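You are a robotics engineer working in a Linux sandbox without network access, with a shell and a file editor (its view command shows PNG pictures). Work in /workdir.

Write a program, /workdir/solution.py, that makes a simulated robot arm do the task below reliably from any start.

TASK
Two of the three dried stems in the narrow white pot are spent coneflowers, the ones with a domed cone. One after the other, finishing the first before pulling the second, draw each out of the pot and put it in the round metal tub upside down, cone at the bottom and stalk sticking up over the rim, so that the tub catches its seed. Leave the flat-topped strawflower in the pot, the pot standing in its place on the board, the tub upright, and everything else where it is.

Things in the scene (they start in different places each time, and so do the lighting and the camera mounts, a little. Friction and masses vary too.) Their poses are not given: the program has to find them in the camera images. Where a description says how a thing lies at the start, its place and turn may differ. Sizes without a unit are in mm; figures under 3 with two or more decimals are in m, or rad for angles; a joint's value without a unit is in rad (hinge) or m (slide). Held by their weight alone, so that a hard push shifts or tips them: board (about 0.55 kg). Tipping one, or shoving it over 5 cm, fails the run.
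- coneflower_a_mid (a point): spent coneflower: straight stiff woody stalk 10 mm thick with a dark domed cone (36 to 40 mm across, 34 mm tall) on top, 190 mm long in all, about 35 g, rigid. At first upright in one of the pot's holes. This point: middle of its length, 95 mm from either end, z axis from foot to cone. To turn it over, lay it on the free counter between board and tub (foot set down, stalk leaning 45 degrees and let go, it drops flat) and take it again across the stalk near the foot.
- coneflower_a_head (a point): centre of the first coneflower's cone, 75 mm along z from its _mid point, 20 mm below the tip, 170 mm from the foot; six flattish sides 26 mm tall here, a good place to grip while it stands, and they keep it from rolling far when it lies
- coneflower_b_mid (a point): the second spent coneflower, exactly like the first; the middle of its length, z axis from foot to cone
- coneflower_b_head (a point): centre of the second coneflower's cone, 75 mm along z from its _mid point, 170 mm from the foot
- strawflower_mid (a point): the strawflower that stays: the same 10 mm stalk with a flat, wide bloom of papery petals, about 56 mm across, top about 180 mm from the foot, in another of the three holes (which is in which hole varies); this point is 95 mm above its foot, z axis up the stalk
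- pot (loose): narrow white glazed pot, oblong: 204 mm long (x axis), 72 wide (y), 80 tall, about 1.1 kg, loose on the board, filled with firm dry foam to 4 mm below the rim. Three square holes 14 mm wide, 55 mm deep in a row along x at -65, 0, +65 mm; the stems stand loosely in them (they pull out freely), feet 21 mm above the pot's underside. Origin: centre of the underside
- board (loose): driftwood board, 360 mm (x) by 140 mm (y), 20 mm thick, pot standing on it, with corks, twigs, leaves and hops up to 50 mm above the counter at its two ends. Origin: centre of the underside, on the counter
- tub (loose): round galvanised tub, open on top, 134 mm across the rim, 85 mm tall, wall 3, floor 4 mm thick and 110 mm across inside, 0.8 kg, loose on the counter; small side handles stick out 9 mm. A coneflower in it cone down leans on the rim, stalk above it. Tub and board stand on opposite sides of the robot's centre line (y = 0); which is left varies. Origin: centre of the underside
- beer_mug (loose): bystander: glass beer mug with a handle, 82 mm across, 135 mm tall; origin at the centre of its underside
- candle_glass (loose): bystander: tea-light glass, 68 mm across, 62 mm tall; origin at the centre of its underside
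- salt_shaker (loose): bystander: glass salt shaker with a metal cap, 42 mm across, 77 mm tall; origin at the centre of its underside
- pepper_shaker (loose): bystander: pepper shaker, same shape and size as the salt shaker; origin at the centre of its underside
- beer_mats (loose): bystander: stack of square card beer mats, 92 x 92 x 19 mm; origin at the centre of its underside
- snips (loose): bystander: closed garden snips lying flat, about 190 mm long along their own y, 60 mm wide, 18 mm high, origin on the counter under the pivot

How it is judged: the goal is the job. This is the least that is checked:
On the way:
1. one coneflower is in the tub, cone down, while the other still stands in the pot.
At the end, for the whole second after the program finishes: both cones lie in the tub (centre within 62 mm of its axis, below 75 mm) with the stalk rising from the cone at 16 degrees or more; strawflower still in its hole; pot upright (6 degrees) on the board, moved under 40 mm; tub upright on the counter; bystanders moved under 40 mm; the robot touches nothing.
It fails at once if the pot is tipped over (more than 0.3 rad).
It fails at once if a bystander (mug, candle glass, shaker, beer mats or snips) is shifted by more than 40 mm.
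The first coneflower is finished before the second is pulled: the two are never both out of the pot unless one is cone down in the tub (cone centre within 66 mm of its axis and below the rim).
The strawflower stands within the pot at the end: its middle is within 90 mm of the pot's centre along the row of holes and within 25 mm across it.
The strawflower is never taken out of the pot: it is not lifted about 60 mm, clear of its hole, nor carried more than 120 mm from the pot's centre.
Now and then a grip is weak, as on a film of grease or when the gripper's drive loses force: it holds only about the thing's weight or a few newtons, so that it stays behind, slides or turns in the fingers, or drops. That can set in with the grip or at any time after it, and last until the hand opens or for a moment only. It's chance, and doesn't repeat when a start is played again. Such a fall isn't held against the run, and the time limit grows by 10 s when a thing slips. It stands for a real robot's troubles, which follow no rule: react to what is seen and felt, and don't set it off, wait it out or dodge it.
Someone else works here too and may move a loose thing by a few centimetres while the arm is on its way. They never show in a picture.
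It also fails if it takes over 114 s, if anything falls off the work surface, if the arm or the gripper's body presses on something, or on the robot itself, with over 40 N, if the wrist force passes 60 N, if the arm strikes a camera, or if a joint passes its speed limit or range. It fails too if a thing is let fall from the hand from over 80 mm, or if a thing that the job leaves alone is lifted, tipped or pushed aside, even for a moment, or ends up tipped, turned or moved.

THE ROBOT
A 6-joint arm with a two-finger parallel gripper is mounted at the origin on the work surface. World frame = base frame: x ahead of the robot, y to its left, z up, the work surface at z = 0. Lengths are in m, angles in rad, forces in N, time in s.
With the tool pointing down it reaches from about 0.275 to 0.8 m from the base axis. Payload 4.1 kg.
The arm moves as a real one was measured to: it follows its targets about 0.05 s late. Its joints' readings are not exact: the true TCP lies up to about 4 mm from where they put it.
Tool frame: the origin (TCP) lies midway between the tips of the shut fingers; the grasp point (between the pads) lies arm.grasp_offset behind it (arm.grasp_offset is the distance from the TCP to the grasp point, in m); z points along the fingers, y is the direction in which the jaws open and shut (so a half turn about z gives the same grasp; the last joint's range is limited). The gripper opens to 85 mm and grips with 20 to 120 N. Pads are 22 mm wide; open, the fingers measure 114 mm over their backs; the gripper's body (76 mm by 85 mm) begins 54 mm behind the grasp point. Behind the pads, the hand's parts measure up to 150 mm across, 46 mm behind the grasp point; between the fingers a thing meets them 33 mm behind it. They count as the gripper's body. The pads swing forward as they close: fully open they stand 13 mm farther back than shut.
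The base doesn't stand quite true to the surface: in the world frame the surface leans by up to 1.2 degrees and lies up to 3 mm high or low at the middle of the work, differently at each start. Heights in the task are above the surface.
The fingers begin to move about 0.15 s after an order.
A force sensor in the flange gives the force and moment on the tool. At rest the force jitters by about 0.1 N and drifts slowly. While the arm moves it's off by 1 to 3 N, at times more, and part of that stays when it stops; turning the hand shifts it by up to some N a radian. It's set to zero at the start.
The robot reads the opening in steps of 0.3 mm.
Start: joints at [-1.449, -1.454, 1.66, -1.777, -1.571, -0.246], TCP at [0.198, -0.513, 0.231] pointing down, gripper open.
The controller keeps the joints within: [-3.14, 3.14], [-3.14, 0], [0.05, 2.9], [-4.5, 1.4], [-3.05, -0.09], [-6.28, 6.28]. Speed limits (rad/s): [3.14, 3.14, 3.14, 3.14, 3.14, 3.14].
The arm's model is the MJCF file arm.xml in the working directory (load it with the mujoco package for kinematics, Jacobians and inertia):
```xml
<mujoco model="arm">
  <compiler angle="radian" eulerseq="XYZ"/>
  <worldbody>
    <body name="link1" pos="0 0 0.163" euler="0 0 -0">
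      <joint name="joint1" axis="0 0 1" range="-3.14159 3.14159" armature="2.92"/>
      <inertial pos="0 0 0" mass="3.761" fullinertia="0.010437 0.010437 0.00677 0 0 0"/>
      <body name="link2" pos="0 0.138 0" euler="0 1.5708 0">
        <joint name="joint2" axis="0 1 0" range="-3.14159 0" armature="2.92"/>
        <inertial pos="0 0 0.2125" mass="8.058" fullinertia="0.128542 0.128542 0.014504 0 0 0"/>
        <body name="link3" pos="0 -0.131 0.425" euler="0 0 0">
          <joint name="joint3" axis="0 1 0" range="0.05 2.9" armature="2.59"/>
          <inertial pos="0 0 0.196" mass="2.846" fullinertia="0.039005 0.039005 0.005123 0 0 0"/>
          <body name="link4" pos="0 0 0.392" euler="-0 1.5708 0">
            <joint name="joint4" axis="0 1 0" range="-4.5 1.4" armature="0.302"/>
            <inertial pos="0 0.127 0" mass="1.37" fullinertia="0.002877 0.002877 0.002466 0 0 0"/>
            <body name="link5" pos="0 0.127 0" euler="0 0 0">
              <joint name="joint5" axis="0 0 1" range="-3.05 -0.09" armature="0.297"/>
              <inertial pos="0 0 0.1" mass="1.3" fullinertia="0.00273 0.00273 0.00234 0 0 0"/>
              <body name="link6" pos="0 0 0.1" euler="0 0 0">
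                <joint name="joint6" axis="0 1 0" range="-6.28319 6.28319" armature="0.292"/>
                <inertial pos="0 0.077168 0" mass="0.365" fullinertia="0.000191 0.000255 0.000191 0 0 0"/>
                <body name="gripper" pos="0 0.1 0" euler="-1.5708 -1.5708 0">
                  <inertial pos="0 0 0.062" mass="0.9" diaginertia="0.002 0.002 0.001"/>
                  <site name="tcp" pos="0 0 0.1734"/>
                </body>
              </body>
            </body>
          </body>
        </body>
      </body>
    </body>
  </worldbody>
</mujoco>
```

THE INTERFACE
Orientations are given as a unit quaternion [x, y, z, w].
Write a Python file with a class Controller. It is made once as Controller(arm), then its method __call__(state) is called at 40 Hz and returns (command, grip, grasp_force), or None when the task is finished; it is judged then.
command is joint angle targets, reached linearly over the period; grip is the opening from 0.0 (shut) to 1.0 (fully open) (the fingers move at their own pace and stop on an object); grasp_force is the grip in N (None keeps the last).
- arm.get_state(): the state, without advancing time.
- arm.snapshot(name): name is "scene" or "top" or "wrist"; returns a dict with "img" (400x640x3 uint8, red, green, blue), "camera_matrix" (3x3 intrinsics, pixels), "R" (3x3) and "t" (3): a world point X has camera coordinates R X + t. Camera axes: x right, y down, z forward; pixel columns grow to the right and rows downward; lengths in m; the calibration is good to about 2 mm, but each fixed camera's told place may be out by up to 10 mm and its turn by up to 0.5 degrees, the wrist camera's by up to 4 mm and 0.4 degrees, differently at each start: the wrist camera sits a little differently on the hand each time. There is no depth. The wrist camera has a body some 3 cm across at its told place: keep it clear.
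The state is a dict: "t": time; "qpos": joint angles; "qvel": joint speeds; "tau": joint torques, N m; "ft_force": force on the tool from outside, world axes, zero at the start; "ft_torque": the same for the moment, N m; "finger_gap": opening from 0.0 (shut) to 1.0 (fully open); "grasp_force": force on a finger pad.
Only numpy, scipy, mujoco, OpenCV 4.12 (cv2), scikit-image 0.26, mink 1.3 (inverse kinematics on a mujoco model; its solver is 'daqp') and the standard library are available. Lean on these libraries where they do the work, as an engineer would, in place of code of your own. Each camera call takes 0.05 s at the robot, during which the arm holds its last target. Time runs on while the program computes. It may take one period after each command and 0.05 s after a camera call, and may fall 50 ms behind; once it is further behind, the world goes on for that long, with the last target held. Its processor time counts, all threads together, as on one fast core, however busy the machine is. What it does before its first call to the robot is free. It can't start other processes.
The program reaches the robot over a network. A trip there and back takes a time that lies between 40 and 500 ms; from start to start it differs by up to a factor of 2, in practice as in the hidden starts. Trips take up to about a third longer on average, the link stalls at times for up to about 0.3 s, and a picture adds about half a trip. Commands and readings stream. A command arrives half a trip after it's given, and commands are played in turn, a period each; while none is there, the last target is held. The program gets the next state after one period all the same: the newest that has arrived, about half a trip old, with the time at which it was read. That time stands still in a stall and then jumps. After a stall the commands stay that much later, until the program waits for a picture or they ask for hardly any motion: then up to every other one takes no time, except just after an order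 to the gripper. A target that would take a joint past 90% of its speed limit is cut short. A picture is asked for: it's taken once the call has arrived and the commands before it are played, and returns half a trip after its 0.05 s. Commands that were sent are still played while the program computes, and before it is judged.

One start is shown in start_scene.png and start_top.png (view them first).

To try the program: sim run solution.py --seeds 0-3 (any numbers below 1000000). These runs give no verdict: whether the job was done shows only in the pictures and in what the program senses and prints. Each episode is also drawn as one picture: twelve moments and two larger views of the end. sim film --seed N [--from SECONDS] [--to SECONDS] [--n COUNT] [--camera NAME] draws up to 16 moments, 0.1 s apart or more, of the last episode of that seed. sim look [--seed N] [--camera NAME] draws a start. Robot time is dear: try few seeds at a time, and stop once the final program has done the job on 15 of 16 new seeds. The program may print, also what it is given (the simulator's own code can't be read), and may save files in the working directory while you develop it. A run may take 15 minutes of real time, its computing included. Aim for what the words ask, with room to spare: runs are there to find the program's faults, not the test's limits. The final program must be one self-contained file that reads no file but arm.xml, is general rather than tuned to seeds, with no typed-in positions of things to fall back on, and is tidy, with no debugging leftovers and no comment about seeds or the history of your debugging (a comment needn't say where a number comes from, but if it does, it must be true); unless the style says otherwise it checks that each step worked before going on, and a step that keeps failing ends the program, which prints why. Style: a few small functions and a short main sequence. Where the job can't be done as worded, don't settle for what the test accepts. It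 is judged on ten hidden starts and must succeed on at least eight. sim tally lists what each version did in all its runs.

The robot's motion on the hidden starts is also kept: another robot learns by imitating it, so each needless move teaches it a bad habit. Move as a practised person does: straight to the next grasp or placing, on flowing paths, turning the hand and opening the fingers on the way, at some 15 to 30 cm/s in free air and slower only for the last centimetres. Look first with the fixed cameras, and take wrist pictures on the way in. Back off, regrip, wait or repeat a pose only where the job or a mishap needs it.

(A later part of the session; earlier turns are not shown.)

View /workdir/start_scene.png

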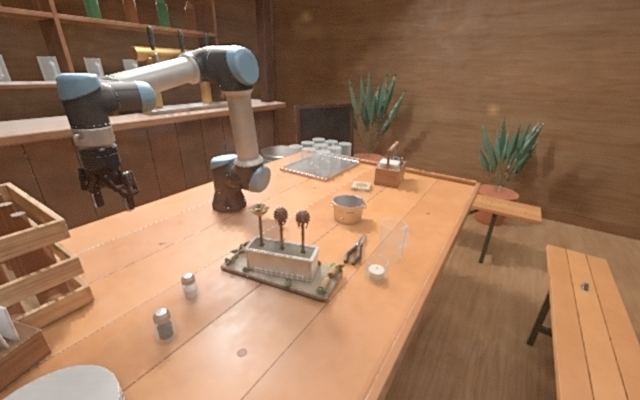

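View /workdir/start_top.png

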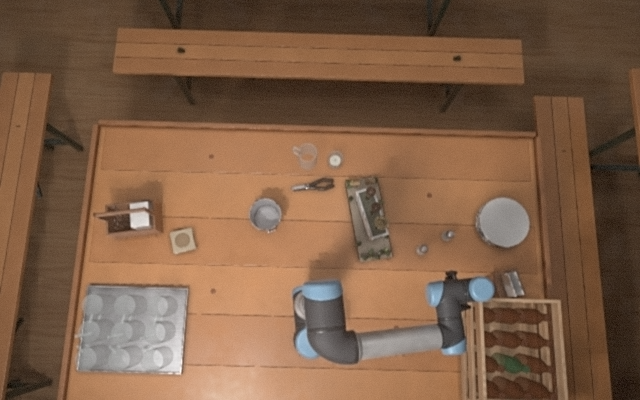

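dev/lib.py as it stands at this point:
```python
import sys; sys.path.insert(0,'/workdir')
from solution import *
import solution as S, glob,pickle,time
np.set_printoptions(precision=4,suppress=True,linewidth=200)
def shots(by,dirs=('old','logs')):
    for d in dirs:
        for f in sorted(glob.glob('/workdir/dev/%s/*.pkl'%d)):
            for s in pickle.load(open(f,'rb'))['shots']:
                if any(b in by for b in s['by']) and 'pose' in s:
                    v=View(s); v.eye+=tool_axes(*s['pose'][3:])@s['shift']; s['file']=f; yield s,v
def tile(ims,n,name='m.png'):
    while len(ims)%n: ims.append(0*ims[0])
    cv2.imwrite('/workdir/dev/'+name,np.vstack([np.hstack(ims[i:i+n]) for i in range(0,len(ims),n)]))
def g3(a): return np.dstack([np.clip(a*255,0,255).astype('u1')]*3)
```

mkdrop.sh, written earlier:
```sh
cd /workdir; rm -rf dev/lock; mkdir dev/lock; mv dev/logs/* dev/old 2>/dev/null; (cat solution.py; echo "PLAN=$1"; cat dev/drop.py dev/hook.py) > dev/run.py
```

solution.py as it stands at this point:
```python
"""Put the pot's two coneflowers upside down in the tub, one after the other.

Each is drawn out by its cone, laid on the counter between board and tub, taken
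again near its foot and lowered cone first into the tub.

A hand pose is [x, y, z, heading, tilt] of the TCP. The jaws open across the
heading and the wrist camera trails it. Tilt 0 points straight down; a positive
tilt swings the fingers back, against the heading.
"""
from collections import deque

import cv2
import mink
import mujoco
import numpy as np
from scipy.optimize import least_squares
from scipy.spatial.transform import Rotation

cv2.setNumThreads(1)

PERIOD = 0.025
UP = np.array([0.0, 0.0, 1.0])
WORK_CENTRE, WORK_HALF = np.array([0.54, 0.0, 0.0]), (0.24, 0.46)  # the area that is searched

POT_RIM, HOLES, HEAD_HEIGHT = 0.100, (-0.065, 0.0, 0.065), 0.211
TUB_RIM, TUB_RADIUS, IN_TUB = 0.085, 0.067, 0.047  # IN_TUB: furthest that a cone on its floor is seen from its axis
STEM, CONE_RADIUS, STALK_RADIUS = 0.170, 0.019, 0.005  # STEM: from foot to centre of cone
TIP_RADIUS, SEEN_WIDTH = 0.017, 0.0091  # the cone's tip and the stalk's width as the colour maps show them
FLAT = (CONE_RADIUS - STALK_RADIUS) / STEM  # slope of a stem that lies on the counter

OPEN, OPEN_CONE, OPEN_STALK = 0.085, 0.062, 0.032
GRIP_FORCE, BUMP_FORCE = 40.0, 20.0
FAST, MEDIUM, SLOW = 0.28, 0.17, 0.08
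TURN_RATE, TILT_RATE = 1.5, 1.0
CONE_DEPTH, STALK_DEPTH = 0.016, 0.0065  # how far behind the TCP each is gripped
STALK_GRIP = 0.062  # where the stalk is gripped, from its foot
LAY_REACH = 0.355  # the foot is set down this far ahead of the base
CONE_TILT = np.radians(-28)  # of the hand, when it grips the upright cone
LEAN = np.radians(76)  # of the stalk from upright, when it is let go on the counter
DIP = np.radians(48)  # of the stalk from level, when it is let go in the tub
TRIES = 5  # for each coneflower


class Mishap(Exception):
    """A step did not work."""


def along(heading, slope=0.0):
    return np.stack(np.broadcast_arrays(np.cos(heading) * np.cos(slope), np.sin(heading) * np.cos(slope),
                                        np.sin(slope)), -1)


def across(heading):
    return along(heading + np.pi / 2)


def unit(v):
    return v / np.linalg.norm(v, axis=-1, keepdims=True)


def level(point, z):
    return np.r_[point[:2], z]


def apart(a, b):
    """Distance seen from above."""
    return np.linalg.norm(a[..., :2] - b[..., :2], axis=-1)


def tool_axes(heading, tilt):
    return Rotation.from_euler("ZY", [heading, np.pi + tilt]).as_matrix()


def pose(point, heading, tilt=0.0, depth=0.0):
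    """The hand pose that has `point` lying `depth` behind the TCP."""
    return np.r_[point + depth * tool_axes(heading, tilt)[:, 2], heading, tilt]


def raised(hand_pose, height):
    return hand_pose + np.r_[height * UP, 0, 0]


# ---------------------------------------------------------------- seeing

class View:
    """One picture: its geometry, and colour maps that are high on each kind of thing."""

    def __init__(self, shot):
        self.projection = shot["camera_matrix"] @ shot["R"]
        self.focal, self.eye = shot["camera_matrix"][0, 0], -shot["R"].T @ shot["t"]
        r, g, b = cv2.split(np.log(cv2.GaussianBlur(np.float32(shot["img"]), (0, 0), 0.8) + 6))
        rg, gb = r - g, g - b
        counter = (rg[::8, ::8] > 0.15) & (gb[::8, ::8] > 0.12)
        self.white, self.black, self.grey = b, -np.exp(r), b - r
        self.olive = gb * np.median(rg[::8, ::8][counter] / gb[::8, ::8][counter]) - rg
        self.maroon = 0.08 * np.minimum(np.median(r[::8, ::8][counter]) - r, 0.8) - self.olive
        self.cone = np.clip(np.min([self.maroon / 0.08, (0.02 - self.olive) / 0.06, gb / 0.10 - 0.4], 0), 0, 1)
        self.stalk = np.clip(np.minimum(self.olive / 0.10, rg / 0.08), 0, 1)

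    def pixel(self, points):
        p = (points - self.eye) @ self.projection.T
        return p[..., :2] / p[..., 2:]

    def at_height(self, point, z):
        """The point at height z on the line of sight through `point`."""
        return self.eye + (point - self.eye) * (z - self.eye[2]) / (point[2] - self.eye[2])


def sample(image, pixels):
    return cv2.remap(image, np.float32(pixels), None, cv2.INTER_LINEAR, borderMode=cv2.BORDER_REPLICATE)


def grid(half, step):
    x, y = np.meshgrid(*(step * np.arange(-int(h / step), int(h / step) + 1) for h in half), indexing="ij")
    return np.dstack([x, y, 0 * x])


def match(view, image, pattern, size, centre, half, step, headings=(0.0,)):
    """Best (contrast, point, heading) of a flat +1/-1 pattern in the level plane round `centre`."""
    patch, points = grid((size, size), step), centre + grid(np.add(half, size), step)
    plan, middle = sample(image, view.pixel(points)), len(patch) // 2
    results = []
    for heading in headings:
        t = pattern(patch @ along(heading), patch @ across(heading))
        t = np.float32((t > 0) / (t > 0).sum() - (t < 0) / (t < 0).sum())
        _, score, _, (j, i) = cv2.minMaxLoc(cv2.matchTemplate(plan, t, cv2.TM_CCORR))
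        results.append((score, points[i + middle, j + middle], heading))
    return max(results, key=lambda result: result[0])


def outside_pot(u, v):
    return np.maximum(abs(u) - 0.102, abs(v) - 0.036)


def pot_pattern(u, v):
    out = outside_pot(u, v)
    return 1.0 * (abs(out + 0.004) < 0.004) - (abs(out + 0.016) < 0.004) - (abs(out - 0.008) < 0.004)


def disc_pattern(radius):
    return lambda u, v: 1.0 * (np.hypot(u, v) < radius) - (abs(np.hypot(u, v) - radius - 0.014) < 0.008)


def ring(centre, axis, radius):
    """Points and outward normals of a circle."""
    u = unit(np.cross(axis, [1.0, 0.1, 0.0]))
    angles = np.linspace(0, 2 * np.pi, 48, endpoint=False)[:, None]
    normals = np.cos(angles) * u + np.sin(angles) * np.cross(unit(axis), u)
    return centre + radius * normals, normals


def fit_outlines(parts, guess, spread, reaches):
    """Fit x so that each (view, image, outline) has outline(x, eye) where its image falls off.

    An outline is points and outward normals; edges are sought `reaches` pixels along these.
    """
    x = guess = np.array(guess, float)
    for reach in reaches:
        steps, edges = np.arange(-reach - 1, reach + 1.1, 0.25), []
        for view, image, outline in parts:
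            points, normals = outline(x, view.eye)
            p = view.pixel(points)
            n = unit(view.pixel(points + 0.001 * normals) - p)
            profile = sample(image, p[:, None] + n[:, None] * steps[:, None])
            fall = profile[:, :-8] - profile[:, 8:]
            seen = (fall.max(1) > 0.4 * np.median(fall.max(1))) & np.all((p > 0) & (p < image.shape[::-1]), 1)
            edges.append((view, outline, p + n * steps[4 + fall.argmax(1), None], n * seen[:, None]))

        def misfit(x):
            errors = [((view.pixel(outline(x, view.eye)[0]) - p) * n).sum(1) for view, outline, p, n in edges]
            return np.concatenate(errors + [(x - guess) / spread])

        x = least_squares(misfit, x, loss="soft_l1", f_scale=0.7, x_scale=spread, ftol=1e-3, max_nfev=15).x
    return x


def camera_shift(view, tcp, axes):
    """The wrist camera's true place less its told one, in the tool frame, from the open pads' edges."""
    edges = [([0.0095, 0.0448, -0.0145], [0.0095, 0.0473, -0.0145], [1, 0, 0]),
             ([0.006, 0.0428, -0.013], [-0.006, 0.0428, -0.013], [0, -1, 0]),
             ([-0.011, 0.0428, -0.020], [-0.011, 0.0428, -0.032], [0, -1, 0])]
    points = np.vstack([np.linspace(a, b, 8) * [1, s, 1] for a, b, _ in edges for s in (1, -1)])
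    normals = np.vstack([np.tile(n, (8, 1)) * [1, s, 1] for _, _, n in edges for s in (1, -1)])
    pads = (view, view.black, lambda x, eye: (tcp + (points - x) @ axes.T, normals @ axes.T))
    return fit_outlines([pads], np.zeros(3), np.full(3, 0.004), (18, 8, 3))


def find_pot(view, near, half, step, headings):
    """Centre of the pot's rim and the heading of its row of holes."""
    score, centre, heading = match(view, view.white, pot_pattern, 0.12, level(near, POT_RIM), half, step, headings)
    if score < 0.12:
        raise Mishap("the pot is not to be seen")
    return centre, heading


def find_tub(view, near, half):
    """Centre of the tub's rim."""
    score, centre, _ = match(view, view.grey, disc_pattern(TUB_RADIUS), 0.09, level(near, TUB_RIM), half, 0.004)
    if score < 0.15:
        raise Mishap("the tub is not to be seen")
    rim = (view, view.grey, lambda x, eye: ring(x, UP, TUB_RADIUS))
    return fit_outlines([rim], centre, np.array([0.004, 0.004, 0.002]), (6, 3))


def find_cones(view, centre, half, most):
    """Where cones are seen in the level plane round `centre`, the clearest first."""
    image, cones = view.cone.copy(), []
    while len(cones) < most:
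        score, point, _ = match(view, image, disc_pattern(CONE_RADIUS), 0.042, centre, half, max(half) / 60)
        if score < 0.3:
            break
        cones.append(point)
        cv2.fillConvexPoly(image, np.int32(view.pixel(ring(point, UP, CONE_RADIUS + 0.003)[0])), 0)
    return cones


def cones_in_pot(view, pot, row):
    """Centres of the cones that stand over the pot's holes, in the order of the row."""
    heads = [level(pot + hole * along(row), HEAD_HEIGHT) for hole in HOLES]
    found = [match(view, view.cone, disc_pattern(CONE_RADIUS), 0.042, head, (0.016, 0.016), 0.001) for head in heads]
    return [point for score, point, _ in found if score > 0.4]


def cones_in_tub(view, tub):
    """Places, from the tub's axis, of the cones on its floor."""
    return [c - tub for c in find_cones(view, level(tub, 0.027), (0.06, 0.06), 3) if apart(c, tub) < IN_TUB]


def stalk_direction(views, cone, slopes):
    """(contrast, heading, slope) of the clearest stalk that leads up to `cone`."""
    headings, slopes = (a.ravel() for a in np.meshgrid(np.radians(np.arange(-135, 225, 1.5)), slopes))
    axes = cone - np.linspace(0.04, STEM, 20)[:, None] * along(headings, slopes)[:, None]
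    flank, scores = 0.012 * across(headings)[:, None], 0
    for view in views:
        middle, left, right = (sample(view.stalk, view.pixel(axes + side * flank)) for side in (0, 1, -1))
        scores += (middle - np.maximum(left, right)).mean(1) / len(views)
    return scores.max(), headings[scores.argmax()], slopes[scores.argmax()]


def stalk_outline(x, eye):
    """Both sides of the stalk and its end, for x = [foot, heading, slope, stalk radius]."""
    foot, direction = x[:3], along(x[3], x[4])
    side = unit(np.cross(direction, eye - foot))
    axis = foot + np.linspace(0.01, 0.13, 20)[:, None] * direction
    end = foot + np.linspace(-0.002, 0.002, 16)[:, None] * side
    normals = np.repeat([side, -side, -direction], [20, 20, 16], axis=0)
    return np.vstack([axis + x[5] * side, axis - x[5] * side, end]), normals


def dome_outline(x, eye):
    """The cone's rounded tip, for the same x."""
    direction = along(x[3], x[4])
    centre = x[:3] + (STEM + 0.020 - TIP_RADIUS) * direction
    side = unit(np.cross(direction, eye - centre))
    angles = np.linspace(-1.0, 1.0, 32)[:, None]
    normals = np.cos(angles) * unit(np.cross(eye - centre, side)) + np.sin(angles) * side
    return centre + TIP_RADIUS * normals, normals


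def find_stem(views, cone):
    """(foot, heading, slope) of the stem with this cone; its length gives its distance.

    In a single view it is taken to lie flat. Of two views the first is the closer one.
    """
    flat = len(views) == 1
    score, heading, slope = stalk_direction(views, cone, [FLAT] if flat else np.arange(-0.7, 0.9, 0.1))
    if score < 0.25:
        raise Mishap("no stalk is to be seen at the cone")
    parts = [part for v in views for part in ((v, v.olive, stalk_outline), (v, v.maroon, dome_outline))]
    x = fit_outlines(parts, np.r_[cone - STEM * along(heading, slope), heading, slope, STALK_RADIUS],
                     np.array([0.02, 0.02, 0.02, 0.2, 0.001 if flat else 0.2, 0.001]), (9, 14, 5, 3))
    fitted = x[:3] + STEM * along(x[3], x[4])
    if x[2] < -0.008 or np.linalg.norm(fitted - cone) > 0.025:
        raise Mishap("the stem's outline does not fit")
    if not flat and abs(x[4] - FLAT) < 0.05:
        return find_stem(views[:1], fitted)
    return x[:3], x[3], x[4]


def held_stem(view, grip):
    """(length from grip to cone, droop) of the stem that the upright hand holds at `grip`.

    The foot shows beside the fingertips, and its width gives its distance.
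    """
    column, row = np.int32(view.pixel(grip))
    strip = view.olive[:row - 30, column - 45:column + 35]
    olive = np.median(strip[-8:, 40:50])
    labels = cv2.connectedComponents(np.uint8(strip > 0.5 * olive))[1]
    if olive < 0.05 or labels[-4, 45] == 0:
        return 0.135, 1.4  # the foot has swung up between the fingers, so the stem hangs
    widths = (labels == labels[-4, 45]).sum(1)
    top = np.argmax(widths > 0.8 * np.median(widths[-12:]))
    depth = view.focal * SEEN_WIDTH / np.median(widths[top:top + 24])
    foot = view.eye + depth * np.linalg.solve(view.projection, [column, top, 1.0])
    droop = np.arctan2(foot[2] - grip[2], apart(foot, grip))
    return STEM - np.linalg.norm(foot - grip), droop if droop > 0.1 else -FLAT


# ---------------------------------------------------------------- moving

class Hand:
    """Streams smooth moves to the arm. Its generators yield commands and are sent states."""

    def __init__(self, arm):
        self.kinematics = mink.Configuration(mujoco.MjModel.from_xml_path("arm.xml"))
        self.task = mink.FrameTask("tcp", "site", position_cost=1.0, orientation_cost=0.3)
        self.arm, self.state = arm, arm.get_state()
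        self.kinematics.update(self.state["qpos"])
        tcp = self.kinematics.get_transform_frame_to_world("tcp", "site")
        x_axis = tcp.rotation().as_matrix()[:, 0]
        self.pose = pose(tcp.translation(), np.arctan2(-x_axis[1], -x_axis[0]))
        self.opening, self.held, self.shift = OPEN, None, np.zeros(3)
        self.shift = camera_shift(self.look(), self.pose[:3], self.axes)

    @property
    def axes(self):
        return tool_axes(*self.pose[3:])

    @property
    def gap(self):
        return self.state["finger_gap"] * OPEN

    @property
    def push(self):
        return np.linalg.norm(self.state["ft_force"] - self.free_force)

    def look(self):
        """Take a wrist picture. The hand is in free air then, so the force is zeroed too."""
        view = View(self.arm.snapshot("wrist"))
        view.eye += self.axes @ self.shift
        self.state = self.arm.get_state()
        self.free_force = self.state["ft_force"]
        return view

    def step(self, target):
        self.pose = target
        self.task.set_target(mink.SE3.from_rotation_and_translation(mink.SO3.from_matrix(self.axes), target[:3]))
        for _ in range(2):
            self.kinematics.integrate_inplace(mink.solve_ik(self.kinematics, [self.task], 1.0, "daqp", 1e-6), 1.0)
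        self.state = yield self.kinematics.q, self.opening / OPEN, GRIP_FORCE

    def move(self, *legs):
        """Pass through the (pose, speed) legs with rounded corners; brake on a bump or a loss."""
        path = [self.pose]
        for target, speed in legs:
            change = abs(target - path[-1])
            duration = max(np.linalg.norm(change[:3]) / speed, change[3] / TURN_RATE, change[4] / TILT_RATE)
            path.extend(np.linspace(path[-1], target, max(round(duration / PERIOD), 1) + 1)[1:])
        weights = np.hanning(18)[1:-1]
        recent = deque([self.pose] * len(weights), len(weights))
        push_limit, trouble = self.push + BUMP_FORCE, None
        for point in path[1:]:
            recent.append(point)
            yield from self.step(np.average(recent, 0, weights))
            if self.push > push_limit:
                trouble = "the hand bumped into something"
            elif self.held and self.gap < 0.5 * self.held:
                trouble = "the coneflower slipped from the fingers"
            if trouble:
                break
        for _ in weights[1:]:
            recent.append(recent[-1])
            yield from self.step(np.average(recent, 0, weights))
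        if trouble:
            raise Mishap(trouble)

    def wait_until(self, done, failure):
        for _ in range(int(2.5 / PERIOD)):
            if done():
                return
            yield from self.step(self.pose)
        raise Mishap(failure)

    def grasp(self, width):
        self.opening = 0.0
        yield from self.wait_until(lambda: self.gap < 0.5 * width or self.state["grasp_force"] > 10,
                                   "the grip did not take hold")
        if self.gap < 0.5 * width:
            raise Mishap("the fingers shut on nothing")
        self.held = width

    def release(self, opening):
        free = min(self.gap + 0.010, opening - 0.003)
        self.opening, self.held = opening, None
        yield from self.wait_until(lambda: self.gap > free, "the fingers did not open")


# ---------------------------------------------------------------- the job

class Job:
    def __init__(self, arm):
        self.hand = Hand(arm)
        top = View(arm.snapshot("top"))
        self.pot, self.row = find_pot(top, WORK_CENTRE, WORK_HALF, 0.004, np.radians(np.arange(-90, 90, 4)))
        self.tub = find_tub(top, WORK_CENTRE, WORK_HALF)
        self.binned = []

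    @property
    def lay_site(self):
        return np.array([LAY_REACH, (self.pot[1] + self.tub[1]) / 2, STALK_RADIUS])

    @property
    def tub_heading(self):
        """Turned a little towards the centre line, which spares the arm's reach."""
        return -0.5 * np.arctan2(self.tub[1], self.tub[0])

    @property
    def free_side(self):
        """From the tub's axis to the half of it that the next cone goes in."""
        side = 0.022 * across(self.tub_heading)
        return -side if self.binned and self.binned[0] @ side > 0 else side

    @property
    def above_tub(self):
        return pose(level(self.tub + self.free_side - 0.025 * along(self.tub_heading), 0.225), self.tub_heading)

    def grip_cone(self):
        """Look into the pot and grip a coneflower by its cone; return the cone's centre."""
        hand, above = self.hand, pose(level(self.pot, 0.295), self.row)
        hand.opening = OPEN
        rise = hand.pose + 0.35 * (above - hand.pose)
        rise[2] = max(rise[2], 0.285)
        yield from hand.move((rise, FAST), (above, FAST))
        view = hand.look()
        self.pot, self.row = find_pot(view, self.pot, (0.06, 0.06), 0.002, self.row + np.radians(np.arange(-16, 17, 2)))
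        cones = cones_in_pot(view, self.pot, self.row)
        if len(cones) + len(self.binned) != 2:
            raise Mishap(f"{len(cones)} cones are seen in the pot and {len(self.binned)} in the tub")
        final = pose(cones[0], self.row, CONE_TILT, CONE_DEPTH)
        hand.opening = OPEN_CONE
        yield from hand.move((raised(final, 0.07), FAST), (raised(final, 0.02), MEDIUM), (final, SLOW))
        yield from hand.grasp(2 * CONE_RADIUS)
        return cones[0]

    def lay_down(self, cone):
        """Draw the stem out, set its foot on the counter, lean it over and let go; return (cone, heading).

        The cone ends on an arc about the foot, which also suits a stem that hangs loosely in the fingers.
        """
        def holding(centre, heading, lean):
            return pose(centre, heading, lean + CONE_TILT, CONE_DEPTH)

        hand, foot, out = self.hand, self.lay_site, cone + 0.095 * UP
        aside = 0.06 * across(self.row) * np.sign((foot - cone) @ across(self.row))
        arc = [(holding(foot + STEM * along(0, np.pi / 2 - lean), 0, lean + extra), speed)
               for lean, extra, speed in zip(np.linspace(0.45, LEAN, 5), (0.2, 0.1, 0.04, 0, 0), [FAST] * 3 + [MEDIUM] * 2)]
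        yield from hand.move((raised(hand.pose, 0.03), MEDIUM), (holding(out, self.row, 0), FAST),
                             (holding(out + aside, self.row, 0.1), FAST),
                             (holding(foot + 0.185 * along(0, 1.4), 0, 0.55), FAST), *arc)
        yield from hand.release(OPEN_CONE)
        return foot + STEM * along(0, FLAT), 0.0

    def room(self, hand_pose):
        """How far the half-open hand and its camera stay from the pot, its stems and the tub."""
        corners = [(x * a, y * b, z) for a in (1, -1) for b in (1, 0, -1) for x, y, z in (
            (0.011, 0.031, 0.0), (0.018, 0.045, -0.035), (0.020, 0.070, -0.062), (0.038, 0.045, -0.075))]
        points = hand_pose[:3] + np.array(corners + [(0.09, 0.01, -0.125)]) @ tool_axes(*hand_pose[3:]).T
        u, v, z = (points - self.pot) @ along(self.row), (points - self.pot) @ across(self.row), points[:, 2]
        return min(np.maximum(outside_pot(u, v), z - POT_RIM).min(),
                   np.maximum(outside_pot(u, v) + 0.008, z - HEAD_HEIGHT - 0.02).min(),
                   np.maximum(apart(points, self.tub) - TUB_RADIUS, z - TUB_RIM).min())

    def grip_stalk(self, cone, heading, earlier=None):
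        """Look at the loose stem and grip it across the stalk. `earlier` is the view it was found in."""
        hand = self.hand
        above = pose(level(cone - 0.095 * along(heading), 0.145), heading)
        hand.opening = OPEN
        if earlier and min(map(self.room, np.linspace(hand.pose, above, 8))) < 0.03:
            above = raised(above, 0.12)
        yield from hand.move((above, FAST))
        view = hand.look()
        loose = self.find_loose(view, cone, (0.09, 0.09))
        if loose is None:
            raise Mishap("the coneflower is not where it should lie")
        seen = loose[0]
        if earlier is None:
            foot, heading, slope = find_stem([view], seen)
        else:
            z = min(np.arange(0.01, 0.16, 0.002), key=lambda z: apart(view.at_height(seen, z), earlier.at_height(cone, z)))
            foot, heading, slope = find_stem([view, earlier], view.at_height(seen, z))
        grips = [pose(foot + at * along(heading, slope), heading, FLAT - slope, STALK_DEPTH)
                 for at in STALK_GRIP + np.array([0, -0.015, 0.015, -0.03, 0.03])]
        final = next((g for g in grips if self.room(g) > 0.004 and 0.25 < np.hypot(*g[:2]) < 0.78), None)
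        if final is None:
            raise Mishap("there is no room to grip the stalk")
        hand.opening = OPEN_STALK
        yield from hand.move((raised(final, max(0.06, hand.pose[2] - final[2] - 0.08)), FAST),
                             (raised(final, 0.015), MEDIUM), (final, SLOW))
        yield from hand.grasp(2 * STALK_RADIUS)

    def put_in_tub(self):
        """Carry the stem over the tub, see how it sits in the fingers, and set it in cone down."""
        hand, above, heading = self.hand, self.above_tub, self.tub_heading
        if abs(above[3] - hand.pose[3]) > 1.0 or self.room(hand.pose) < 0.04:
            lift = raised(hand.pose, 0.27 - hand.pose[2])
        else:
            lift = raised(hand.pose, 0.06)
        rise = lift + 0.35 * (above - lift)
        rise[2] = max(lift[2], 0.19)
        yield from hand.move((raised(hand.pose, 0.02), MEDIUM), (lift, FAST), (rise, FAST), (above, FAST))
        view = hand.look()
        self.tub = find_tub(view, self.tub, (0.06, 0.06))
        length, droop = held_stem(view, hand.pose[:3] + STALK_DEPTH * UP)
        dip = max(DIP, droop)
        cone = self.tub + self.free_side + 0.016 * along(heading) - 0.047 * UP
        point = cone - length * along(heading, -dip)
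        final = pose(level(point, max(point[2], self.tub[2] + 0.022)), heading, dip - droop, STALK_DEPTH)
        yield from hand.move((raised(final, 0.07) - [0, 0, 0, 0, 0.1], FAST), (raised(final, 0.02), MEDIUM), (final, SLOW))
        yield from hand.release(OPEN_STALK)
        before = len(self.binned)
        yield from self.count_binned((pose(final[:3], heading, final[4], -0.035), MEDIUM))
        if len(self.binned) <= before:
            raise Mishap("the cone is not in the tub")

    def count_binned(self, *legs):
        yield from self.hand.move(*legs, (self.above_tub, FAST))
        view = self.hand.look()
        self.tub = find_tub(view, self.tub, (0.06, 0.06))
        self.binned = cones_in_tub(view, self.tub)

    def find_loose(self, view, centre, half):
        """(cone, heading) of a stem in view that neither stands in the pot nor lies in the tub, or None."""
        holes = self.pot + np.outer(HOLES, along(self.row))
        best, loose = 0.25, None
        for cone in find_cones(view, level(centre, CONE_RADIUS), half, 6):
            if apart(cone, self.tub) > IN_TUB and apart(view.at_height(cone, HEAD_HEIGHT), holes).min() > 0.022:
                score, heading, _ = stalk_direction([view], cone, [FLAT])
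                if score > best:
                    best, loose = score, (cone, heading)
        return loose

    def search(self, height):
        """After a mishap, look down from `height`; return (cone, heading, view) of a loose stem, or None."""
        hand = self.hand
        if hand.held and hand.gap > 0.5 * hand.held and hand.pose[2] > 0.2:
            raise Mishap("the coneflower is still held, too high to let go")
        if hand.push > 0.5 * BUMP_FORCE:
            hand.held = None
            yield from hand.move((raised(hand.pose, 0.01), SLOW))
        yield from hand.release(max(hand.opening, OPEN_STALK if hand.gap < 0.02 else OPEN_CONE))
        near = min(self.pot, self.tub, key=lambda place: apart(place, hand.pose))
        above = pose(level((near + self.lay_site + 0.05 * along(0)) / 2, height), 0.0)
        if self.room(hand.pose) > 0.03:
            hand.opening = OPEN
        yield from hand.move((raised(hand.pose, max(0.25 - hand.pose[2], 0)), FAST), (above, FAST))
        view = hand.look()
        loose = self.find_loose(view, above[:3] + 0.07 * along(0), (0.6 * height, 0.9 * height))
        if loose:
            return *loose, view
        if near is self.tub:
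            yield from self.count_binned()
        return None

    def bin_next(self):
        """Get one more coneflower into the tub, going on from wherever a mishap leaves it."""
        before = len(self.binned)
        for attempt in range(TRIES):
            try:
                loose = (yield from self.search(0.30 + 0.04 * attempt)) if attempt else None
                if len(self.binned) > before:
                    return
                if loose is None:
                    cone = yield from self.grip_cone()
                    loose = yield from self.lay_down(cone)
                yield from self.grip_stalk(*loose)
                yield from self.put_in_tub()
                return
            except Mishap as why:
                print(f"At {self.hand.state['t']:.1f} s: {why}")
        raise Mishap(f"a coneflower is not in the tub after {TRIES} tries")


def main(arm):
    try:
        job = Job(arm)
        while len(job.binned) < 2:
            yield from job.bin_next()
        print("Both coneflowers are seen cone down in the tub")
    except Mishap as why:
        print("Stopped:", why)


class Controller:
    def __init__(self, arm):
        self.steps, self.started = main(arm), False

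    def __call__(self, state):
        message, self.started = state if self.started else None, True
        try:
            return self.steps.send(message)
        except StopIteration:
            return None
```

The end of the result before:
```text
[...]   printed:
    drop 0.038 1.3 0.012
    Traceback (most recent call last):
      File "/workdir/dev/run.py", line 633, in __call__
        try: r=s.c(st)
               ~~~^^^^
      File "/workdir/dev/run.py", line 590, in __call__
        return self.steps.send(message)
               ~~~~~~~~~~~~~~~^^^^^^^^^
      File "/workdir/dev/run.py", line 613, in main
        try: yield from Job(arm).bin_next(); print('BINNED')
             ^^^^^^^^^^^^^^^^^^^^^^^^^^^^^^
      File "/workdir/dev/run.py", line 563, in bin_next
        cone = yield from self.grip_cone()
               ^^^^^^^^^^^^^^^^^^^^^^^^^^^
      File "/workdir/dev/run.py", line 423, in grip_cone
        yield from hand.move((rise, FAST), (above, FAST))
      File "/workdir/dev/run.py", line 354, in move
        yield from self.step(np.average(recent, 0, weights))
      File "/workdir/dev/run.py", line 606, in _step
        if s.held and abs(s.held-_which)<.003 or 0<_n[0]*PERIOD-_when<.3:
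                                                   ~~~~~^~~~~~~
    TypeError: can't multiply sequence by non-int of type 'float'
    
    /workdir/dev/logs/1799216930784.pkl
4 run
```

```bash
cd /workdir; sed -i 's/_n\b/_cnt/g' dev/drop.py; rm dev/logs/*; sh dev/mkdrop.sh "[(.038,.45,.012),(.038,.75,.012),(.038,1.3,.012),(.01,.3,.008)]"; sim run dev/run.py --seeds 10-13; wc -l solution.py
```

```text
seed 10: ran (23.75 s, 0.11 s of it while the program computed)
  peaks (forces smoothed over 0.04 s; joint_speed as a share of its limit): {'wrist_N': 2.17, 'joint_speed': 0.49}
  printed:
    drop 0.038 0.75 0.012
    At 8.8 s: the coneflower slipped from the fingers
      find_stem [[0.48, 0.144, 0.008], -0.844, 0.082]
      find_stem [[0.48, 0.144, 0.008], -0.844, 0.082]
      held_stem [0.108, -0.082]
      cones_in_tub [[0.005, 0.023, -0.055]]
    BINNED
    /workdir/dev/logs/1799216979132.pkl
seed 11: ran (29.36 s, 0.14 s of it while the program computed)
  peaks (forces smoothed over 0.04 s; joint_speed as a share of its limit): {'wrist_N': 2.96, 'joint_speed': 0.55}
  printed:
    drop 0.038 0.45 0.012
    At 7.7 s: the coneflower slipped from the fingers
      find_stem [[0.6, -0.214, 0.043], 2.056, -0.139]
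    At 13.4 s: the fingers shut on nothing
      find_stem [[0.601, -0.214, 0.004], 2.07, 0.082]
      find_stem [[0.601, -0.214, 0.004], 2.07, 0.082]
      held_stem [0.11, -0.082]
      cones_in_tub [[0.002, 0.024, -0.057]]
    BINNED
    /workdir/dev/logs/1799216988281.pkl
seed 12: ran (21.82 s, 0.15 s of it while the program computed)
  peaks (forces smoothed over 0.04 s; joint_speed as a share of its limit): {'wrist_N': 3.58, 'joint_speed': 0.62}
  printed:
    drop 0.038 1.3 0.012
    At 7.6 s: the coneflower slipped from the fingers
      find_stem [[0.307, 0.073, -0.002], -0.535, 0.154]
      held_stem [0.109, -0.082]
      cones_in_tub [[0.019, 0.017, -0.058]]
    BINNED
    /workdir/dev/logs/1799216975205.pkl
seed 13: ran (28.57 s, 0.07 s of it while the program computed)
  peaks (forces smoothed over 0.04 s; joint_speed as a share of its limit): {'wrist_N': 4.57, 'joint_speed': 0.62}; upsets: ['tub was moved 32 mm at 14.1 s']
  printed:
    drop 0.01 0.3 0.008
      find_stem [[0.352, 0.037, 0.007], 0.035, 0.082]
    At 13.9 s: the coneflower slipped from the fingers
      find_stem [[0.344, 0.046, 0.008], 0.02, 0.082]
      find_stem [[0.344, 0.046, 0.008], 0.02, 0.082]
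      held_stem [0.108, -0.082]
      cones_in_tub [[0.01, 0.021, -0.06]]
    BINNED
    /workdir/dev/logs/1799216993179.pkl
seed 10 drawn, picture: /workdir/pics/film_44_10.png
seed 11 drawn, picture: /workdir/pics/film_44_11.png
seed 12 drawn, picture: /workdir/pics/film_44_12.png
seed 13 drawn, picture: /workdir/pics/film_44_13.png
4 run
592 solution.py
```

```bash
cd /workdir/dev; cat > t10.py <<'E'
from lib import *
of=S.fit_outlines; last=[]
def f(parts,g,*a,**k):
    x=of(parts,g,*a,**k); last.append((parts,x,g)); return x
S.fit_outlines=f
ims=[]; L=list(shots(('grip_stalk','search'),sys.argv[1:] or ('logs',)))
for (s0,v0),(s,v) in zip(L,L[1:]):
    if 'search' not in s0['by'] or 'search' in s['by'] or s['file']!=s0['file']: continue
    def best(v,c,h):
        c=find_cones(v,c,h,6); c.sort(key=lambda c:-stalk_direction([v],c,[FLAT])[0]); return c[0]
    cone=best(v0,level(s['pose'][:3]+.095*along(s['pose'][3]),.019),(.05,.05)); seen=best(v,cone,(.09,.09))
    z = min(np.arange(0.01, 0.16, 0.002), key=lambda z: apart(v.at_height(seen, z), v0.at_height(cone, z)))
    last.clear()
    try: r=find_stem([v,v0],v.at_height(seen,z))
    except Mishap as e: r=e
    print(s['file'][-9:],z,r)
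    for l in last: print('   ',l[2],l[1])
    for ss,vv in((s0,v0),(s,v)):
        im=ss['img'][...,::-1].copy()
        if last:
          for o in(stalk_outline,dome_outline):
            for p in vv.pixel(o(last[0][1],vv.eye)[0]): cv2.circle(im,tuple(int(round(a)) for a in p),0,(255,255,0),-1)
        ims.append(im)
tile(ims[-12:],2 if len(ims)<9 else 3)
E
python t10.py
```

View /workdir/dev/m.png

```text
75205.pkl 0.012 (array([ 0.3071,  0.073 , -0.0015]), np.float64(-0.5376955934877804), np.float64(0.14891302953196514))
    [ 0.317   0.0716  0.012  -0.576  -0.      0.005 ] [ 0.3071  0.073  -0.0015 -0.5377  0.1489  0.0049]
79132.pkl 0.02 (array([0.4802, 0.1436, 0.008 ]), np.float64(-0.8437754853886678), np.float64(0.08235298465740581))
    [ 0.4806  0.1408  0.02   -0.8378 -0.      0.005 ] [ 0.4805  0.1433  0.0065 -0.8456  0.0895  0.0052]
    [ 0.4795  0.1425  0.0077 -0.8378  0.0824  0.005 ] [ 0.4802  0.1436  0.008  -0.8438  0.0824  0.0051]
88281.pkl 0.02 (array([ 0.6002, -0.2145,  0.0423]), np.float64(2.0557585655153487), np.float64(-0.13707453101821193))
    [ 0.6023 -0.212   0.037   2.0944 -0.1     0.005 ] [ 0.6002 -0.2145  0.0423  2.0558 -0.1371  0.0045]
88281.pkl 0.022 (array([ 0.6012, -0.214 ,  0.0041]), np.float64(2.0719806403709664), np.float64(0.08235120706740941))
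    [ 0.6024 -0.2122  0.005   2.0944  0.1     0.005 ] [ 0.6006 -0.2138  0.0086  2.0639  0.0505  0.005 ]
    [ 0.6011 -0.2131  0.0032  2.0682  0.0824  0.005 ] [ 0.6012 -0.214   0.0041  2.072   0.0824  0.0049]
93179.pkl 0.024 (array([0.3438, 0.0465, 0.0078]), np.float64(0.019784294824404643), np.float64(0.08235751727811846))
    [0.3465 0.0453 0.007  0.0262 0.1    0.005 ] [0.3444 0.0465 0.0061 0.0202 0.089  0.0053]
    [0.3443 0.0455 0.0073 0.0262 0.0824 0.005 ] [0.3438 0.0465 0.0078 0.0198 0.0824 0.0049]
```

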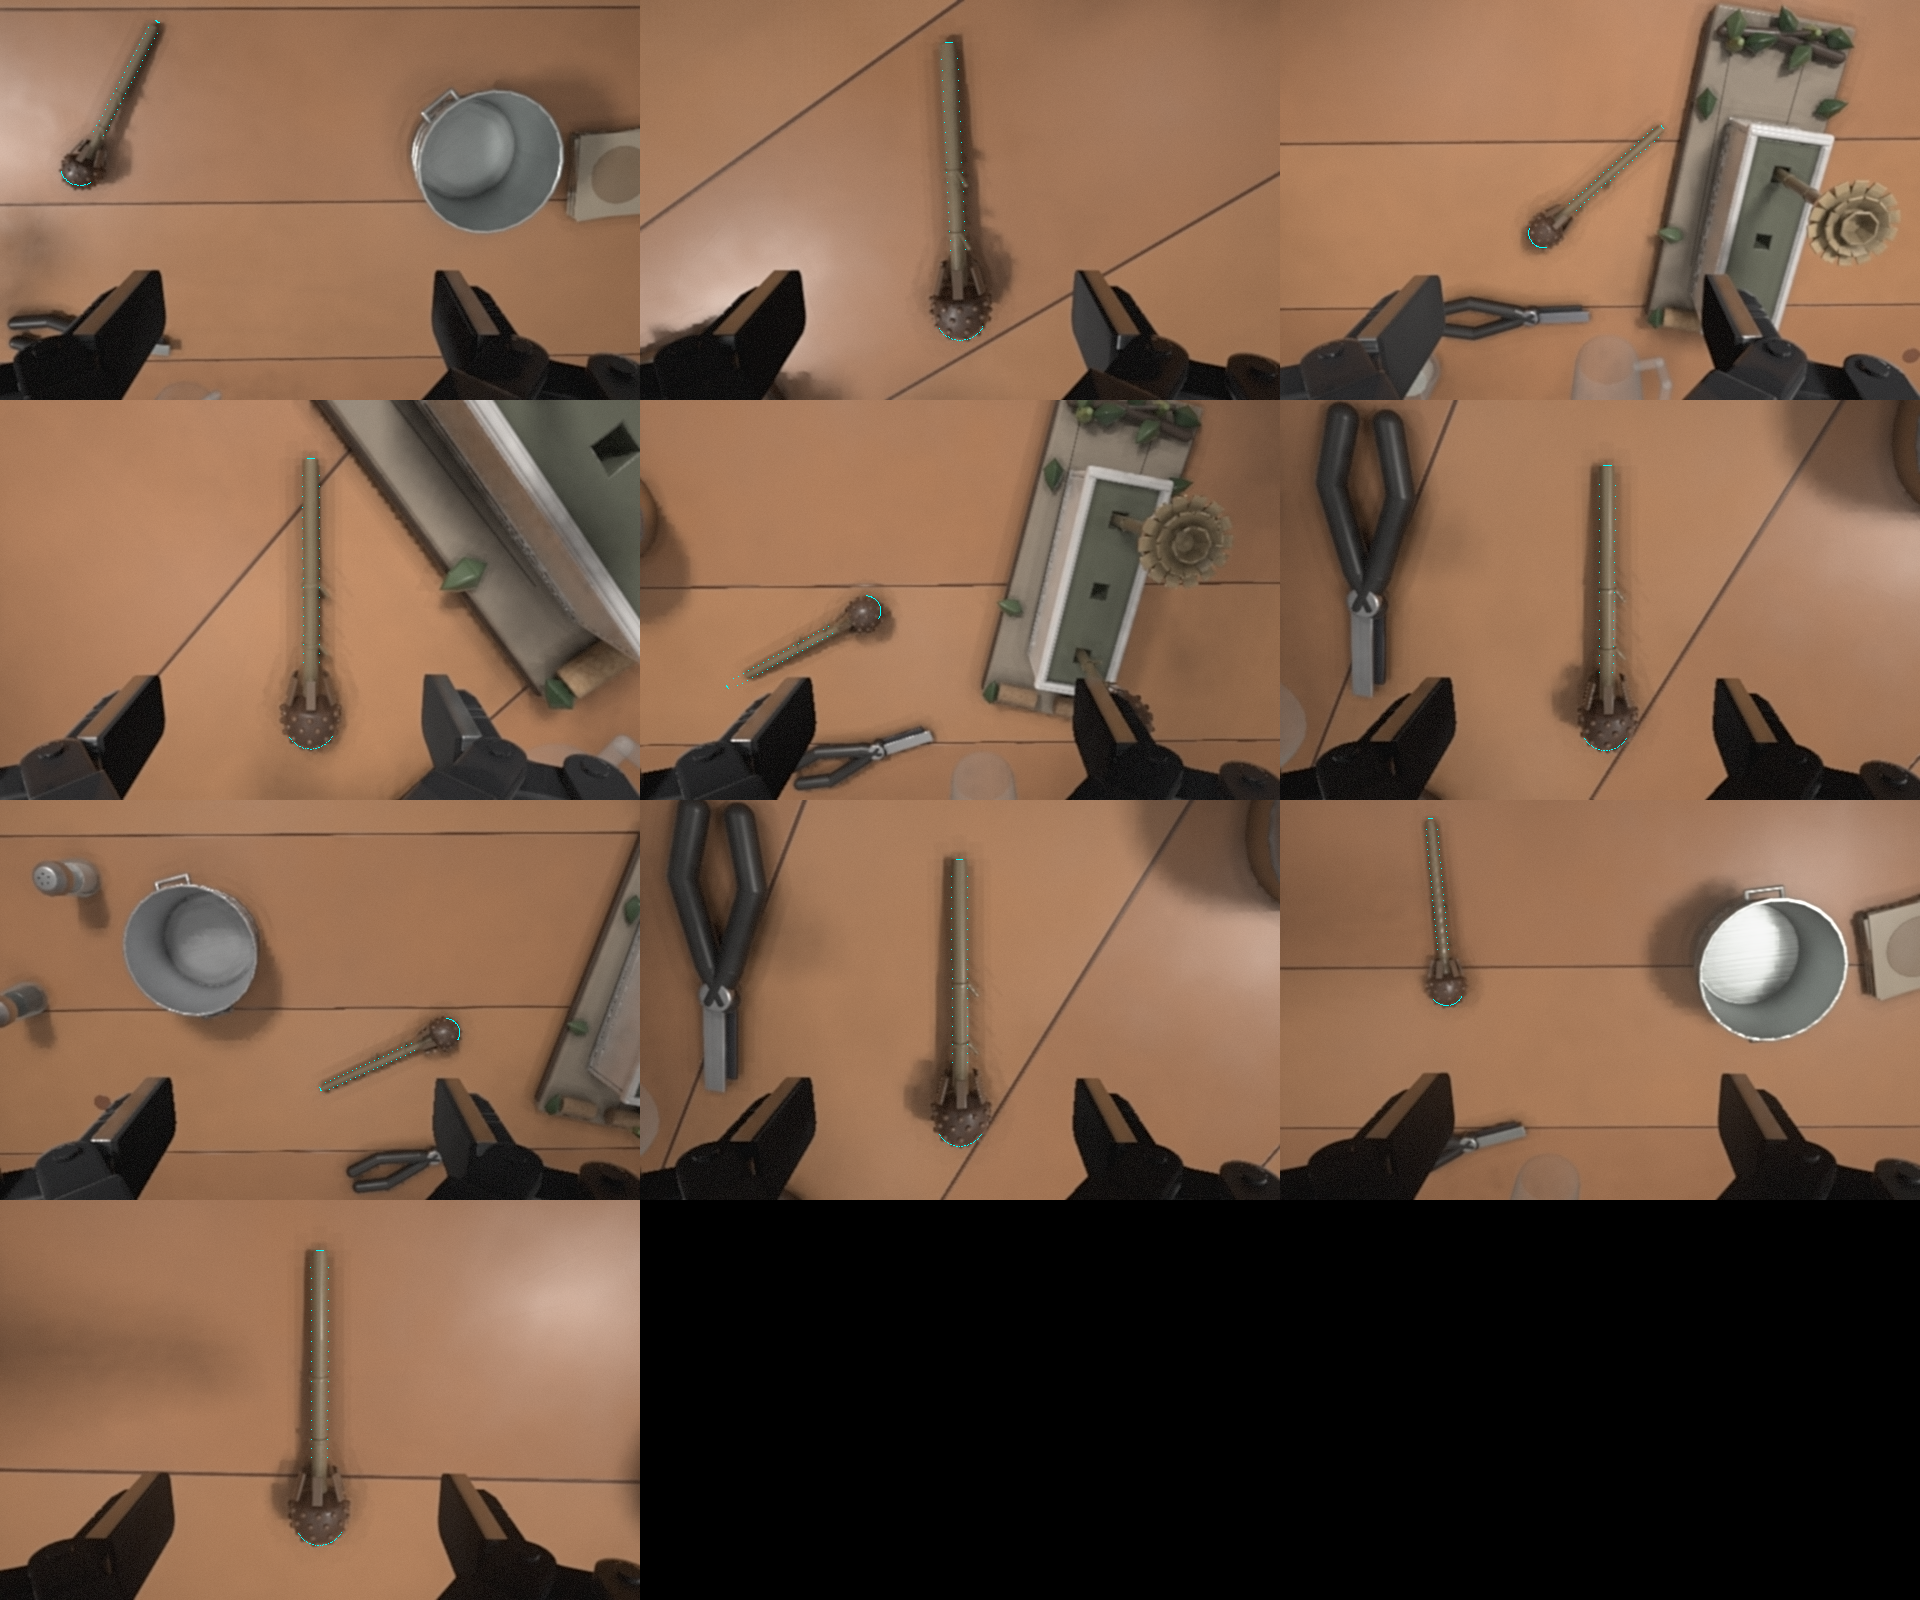

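```bash
cd /workdir; python - <<'E'
s=open('solution.py').read()
def rep(a,b):
    global s
    assert s.count(a)==1,a
    s=s.replace(a,b)
rep('''    axes = cone - np.linspace(0.04, STEM, 20)[:, None] * along(headings, slopes)[:, None]
''','''    distances = np.r_[np.linspace(0.04, STEM - 0.005, 20), STEM + 0.012]
    weights = np.r_[np.full(20, 0.05), -0.3]  # the stalk has to end at its foot
    axes = cone - distances[:, None] * along(headings, slopes)[:, None]
''')
rep("(middle - np.maximum(left, right)).mean(1) / len(views)","(middle - np.maximum(left, right)) @ weights / len(views)")
a=s.index("    def grip_stalk("); b=s.index("    def put_in_tub(")
s=s[:a]+'''    def may_be_propped(self, cone, heading):
        """Whether a stem that lies so comes near enough to the board or the tub to rest on it."""
        points = np.linspace(cone, cone - STEM * along(heading), 8)
        u, v = (points - self.pot) @ along(self.row), (points - self.pot) @ across(self.row)
        return np.any((abs(u) < 0.22) & (abs(v) < 0.085) | (apart(points, self.tub) < TUB_RADIUS + 0.01))

    def locate_stem(self, cone, heading, earlier):
        """Look from above the loose stem; return the view and the stem's (foot, heading, slope)."""
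        hand, above = self.hand, pose(level(cone - 0.095 * along(heading), 0.145), heading)
        if earlier and min(map(self.room, np.linspace(hand.pose, above, 8))) < 0.03:
            above = raised(above, 0.12)
        hand.opening = OPEN
        yield from hand.move((above, FAST))
        view = hand.look()
        loose = self.find_loose(view, cone, (0.09, 0.09))
        if loose is None:
            raise Mishap("the coneflower is not where it should lie")
        if not (earlier and self.may_be_propped(*loose)):
            return view, find_stem([view], loose[0])
        z = min(np.arange(0.01, 0.16, 0.002), key=lambda z: apart(view.at_height(loose[0], z), earlier.at_height(cone, z)))
        return view, find_stem([view, earlier], view.at_height(loose[0], z))

    def grip_stalk(self, cone, heading, earlier=None):
        """Grip the loose stem across its stalk. `earlier` is the view that a lost stem was found in."""
        hand = self.hand
        view, (foot, heading, slope) = yield from self.locate_stem(cone, heading, earlier)
        grips = [pose(foot + at * along(heading, slope), heading, FLAT - slope, STALK_DEPTH)
                 for at in STALK_GRIP + np.array([0, -0.015, 0.015, -0.03, 0.03])]
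        grips = [g for g in grips if self.room(g) > 0.004 and 0.25 < np.hypot(*g[:2]) < 0.78]
        if earlier:
            grips = [g for g in grips if g[2] > 0.021 or bare_counter(view, g)]
        if not grips:
            raise Mishap("there is no room to grip the stalk")
        final = grips[0]
        hand.opening = OPEN_STALK
        yield from hand.move((raised(final, max(0.06, hand.pose[2] - final[2] - 0.08)), FAST),
                             (raised(final, 0.015), MEDIUM), (final, SLOW))
        yield from hand.grasp(2 * STALK_RADIUS)

'''+s[b:]
rep("def held_stem(",'''def bare_counter(view, hand_pose):
    """Whether both half-open fingertips would come down on the counter's colour."""
    tips = np.vstack([grid((0.013, 0.007), 0.006) + [0, side * 0.026, 0] for side in (1, -1)])
    colours = sample(view.grey, view.pixel(hand_pose[:3] + tips @ tool_axes(*hand_pose[3:]).T))
    return colours.max() < 0.6 * np.median(view.grey)


def held_stem(''')
a=s.index("    def search("); b=s.index("    def bin_next(")
s=s[:a]+'''    def search(self, attempt):
        """After a mishap, let go and look round, from higher each time.

        Returns (cone, heading, view) of a loose stem, or None if there is none.
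        """
        hand = self.hand
        if hand.held and hand.gap > 0.5 * hand.held and hand.pose[2] > 0.2:
            raise Mishap("the coneflower is still held, too high to let go")
        hand.held = None
        if hand.push > 0.5 * BUMP_FORCE:
            yield from hand.move((raised(hand.pose, 0.01), SLOW))
        yield from hand.release(max(hand.opening, OPEN_STALK if hand.gap < 0.02 else OPEN_CONE))
        if self.room(hand.pose) > 0.03:
            hand.opening = OPEN
        height = np.clip(hand.pose[2], 0.22, 0.29) + 0.04 * attempt
        above = pose(level(0.6 * hand.pose[:3] + 0.4 * (self.lay_site + 0.1 * along(0)), height), 0.0)
        yield from hand.move((raised(hand.pose, max(0.24 - hand.pose[2], 0)), FAST), (above, FAST))
        view = hand.look()
        loose = self.find_loose(view, above[:3] + 0.06 * along(0), (0.6 * height, 0.9 * height))
        if loose:
            return *loose, view
        if apart(above, self.tub) < apart(above, self.pot):
            yield from self.count_binned()
        return None

'''+s[b:]
rep("self.search(0.30 + 0.04 * attempt)","self.search(attempt)")
open('solution.py','w').write(s)
E
cd dev; python t10.py | grep pkl; cd ..
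sh dev/mkdrop.sh "[(.038,.25,.012),(.038,.35,.012),(.01,1.2,.008),(.01,3.0,.008)]"; sim run dev/run.py --seeds 14-17
```

```text
75205.pkl 0.012 (array([ 0.3071,  0.073 , -0.0015]), np.float64(-0.5376955934877804), np.float64(0.14891302953196514))
79132.pkl 0.02 (array([0.4802, 0.1436, 0.0081]), np.float64(-0.8441097598276874), np.float64(0.08235271225879122))
88281.pkl 0.02 (array([ 0.6002, -0.2145,  0.0423]), np.float64(2.0557585655153487), np.float64(-0.13707453101821193))
88281.pkl 0.022 (array([ 0.6012, -0.214 ,  0.0041]), np.float64(2.0719806403709664), np.float64(0.08235120706740941))
93179.pkl 0.024 (array([0.3438, 0.0465, 0.0078]), np.float64(0.019784294824404643), np.float64(0.08235751727811846))
seed 14: ran (38.24 s)
  peaks (forces smoothed over 0.04 s; joint_speed as a share of its limit): {'wrist_N': 5.42, 'joint_speed': 0.57}
  printed:
    drop 0.038 0.35 0.012
    At 6.1 s: the coneflower slipped from the fingers
    At 9.6 s: the coneflower is not where it should lie
      find_stem [[0.354, -0.041, 0.009], -0.068, 0.082]
      held_stem [0.135, 1.4]
      cones_in_tub []
    At 26.4 s: the cone is not in the tub
      find_stem [[0.932, 0.158, 0.006], 2.905, 0.082]
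    At 31.0 s: there is no room to grip the stalk
      find_stem [[0.933, 0.16, 0.007], 2.91, 0.082]
    At 36.8 s: there is no room to grip the stalk
    Stopped a coneflower is not in the tub after 5 tries
    /workdir/dev/logs/1799217150032.pkl
seed 15: ran (45.68 s)
  peaks (forces smoothed over 0.04 s; joint_speed as a share of its limit): {'wrist_N': 4.63, 'joint_speed': 0.49}
  printed:
    drop 0.01 1.2 0.008
      find_stem [[0.357, -0.006, 0.006], 0.091, 0.082]
      held_stem [0.135, 1.4]
    At 15.9 s: the coneflower slipped from the fingers
      find_stem [[0.674, -0.131, 0.002], 3.56, 0.082]
      held_stem [0.135, 1.4]
      cones_in_tub []
    At 29.3 s: the cone is not in the tub
      find_stem [[0.709, -0.134, 0.002], 3.319, 0.082]
      held_stem [0.107, -0.082]
      cones_in_tub [[0.005, 0.021, -0.053]]
    BINNED
    /workdir/dev/logs/1799217159264.pkl
seed 16: ran (19.87 s)
  peaks (forces smoothed over 0.04 s; joint_speed as a share of its limit): {'wrist_N': 5.11, 'joint_speed': 0.6}; upsets: ['tub was moved 20 mm at 13.3 s']
  printed:
    drop 0.01 3.0 0.008
      find_stem [[0.361, -0.005, 0.01], -0.045, 0.082]
      held_stem [0.108, -0.082]
      cones_in_tub [[0.019, 0.021, -0.06]]
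    BINNED
    /workdir/dev/logs/1799217125662.pkl
seed 17: ran (31.56 s)
  peaks (forces smoothed over 0.04 s; joint_speed as a share of its limit): {'wrist_N': 5.59, 'joint_speed': 0.63}
  printed:
    drop 0.038 0.25 0.012
    At 7.8 s: the coneflower slipped from the fingers
    At 11.6 s: the coneflower is not where it should lie
      find_stem [[0.359, -0.045, 0.007], -0.038, 0.082]
      held_stem [0.099, -0.082]
      cones_in_tub [[0.011, 0.026, -0.055]]
    BINNED
    /workdir/dev/logs/1799217137222.pkl
seed 14 drawn, picture: /workdir/pics/film_48_14.png
seed 15 drawn, picture: /workdir/pics/film_48_15.png
seed 16 drawn, picture: /workdir/pics/film_48_16.png
seed 17 drawn, picture: /workdir/pics/film_48_17.png
4 run
```

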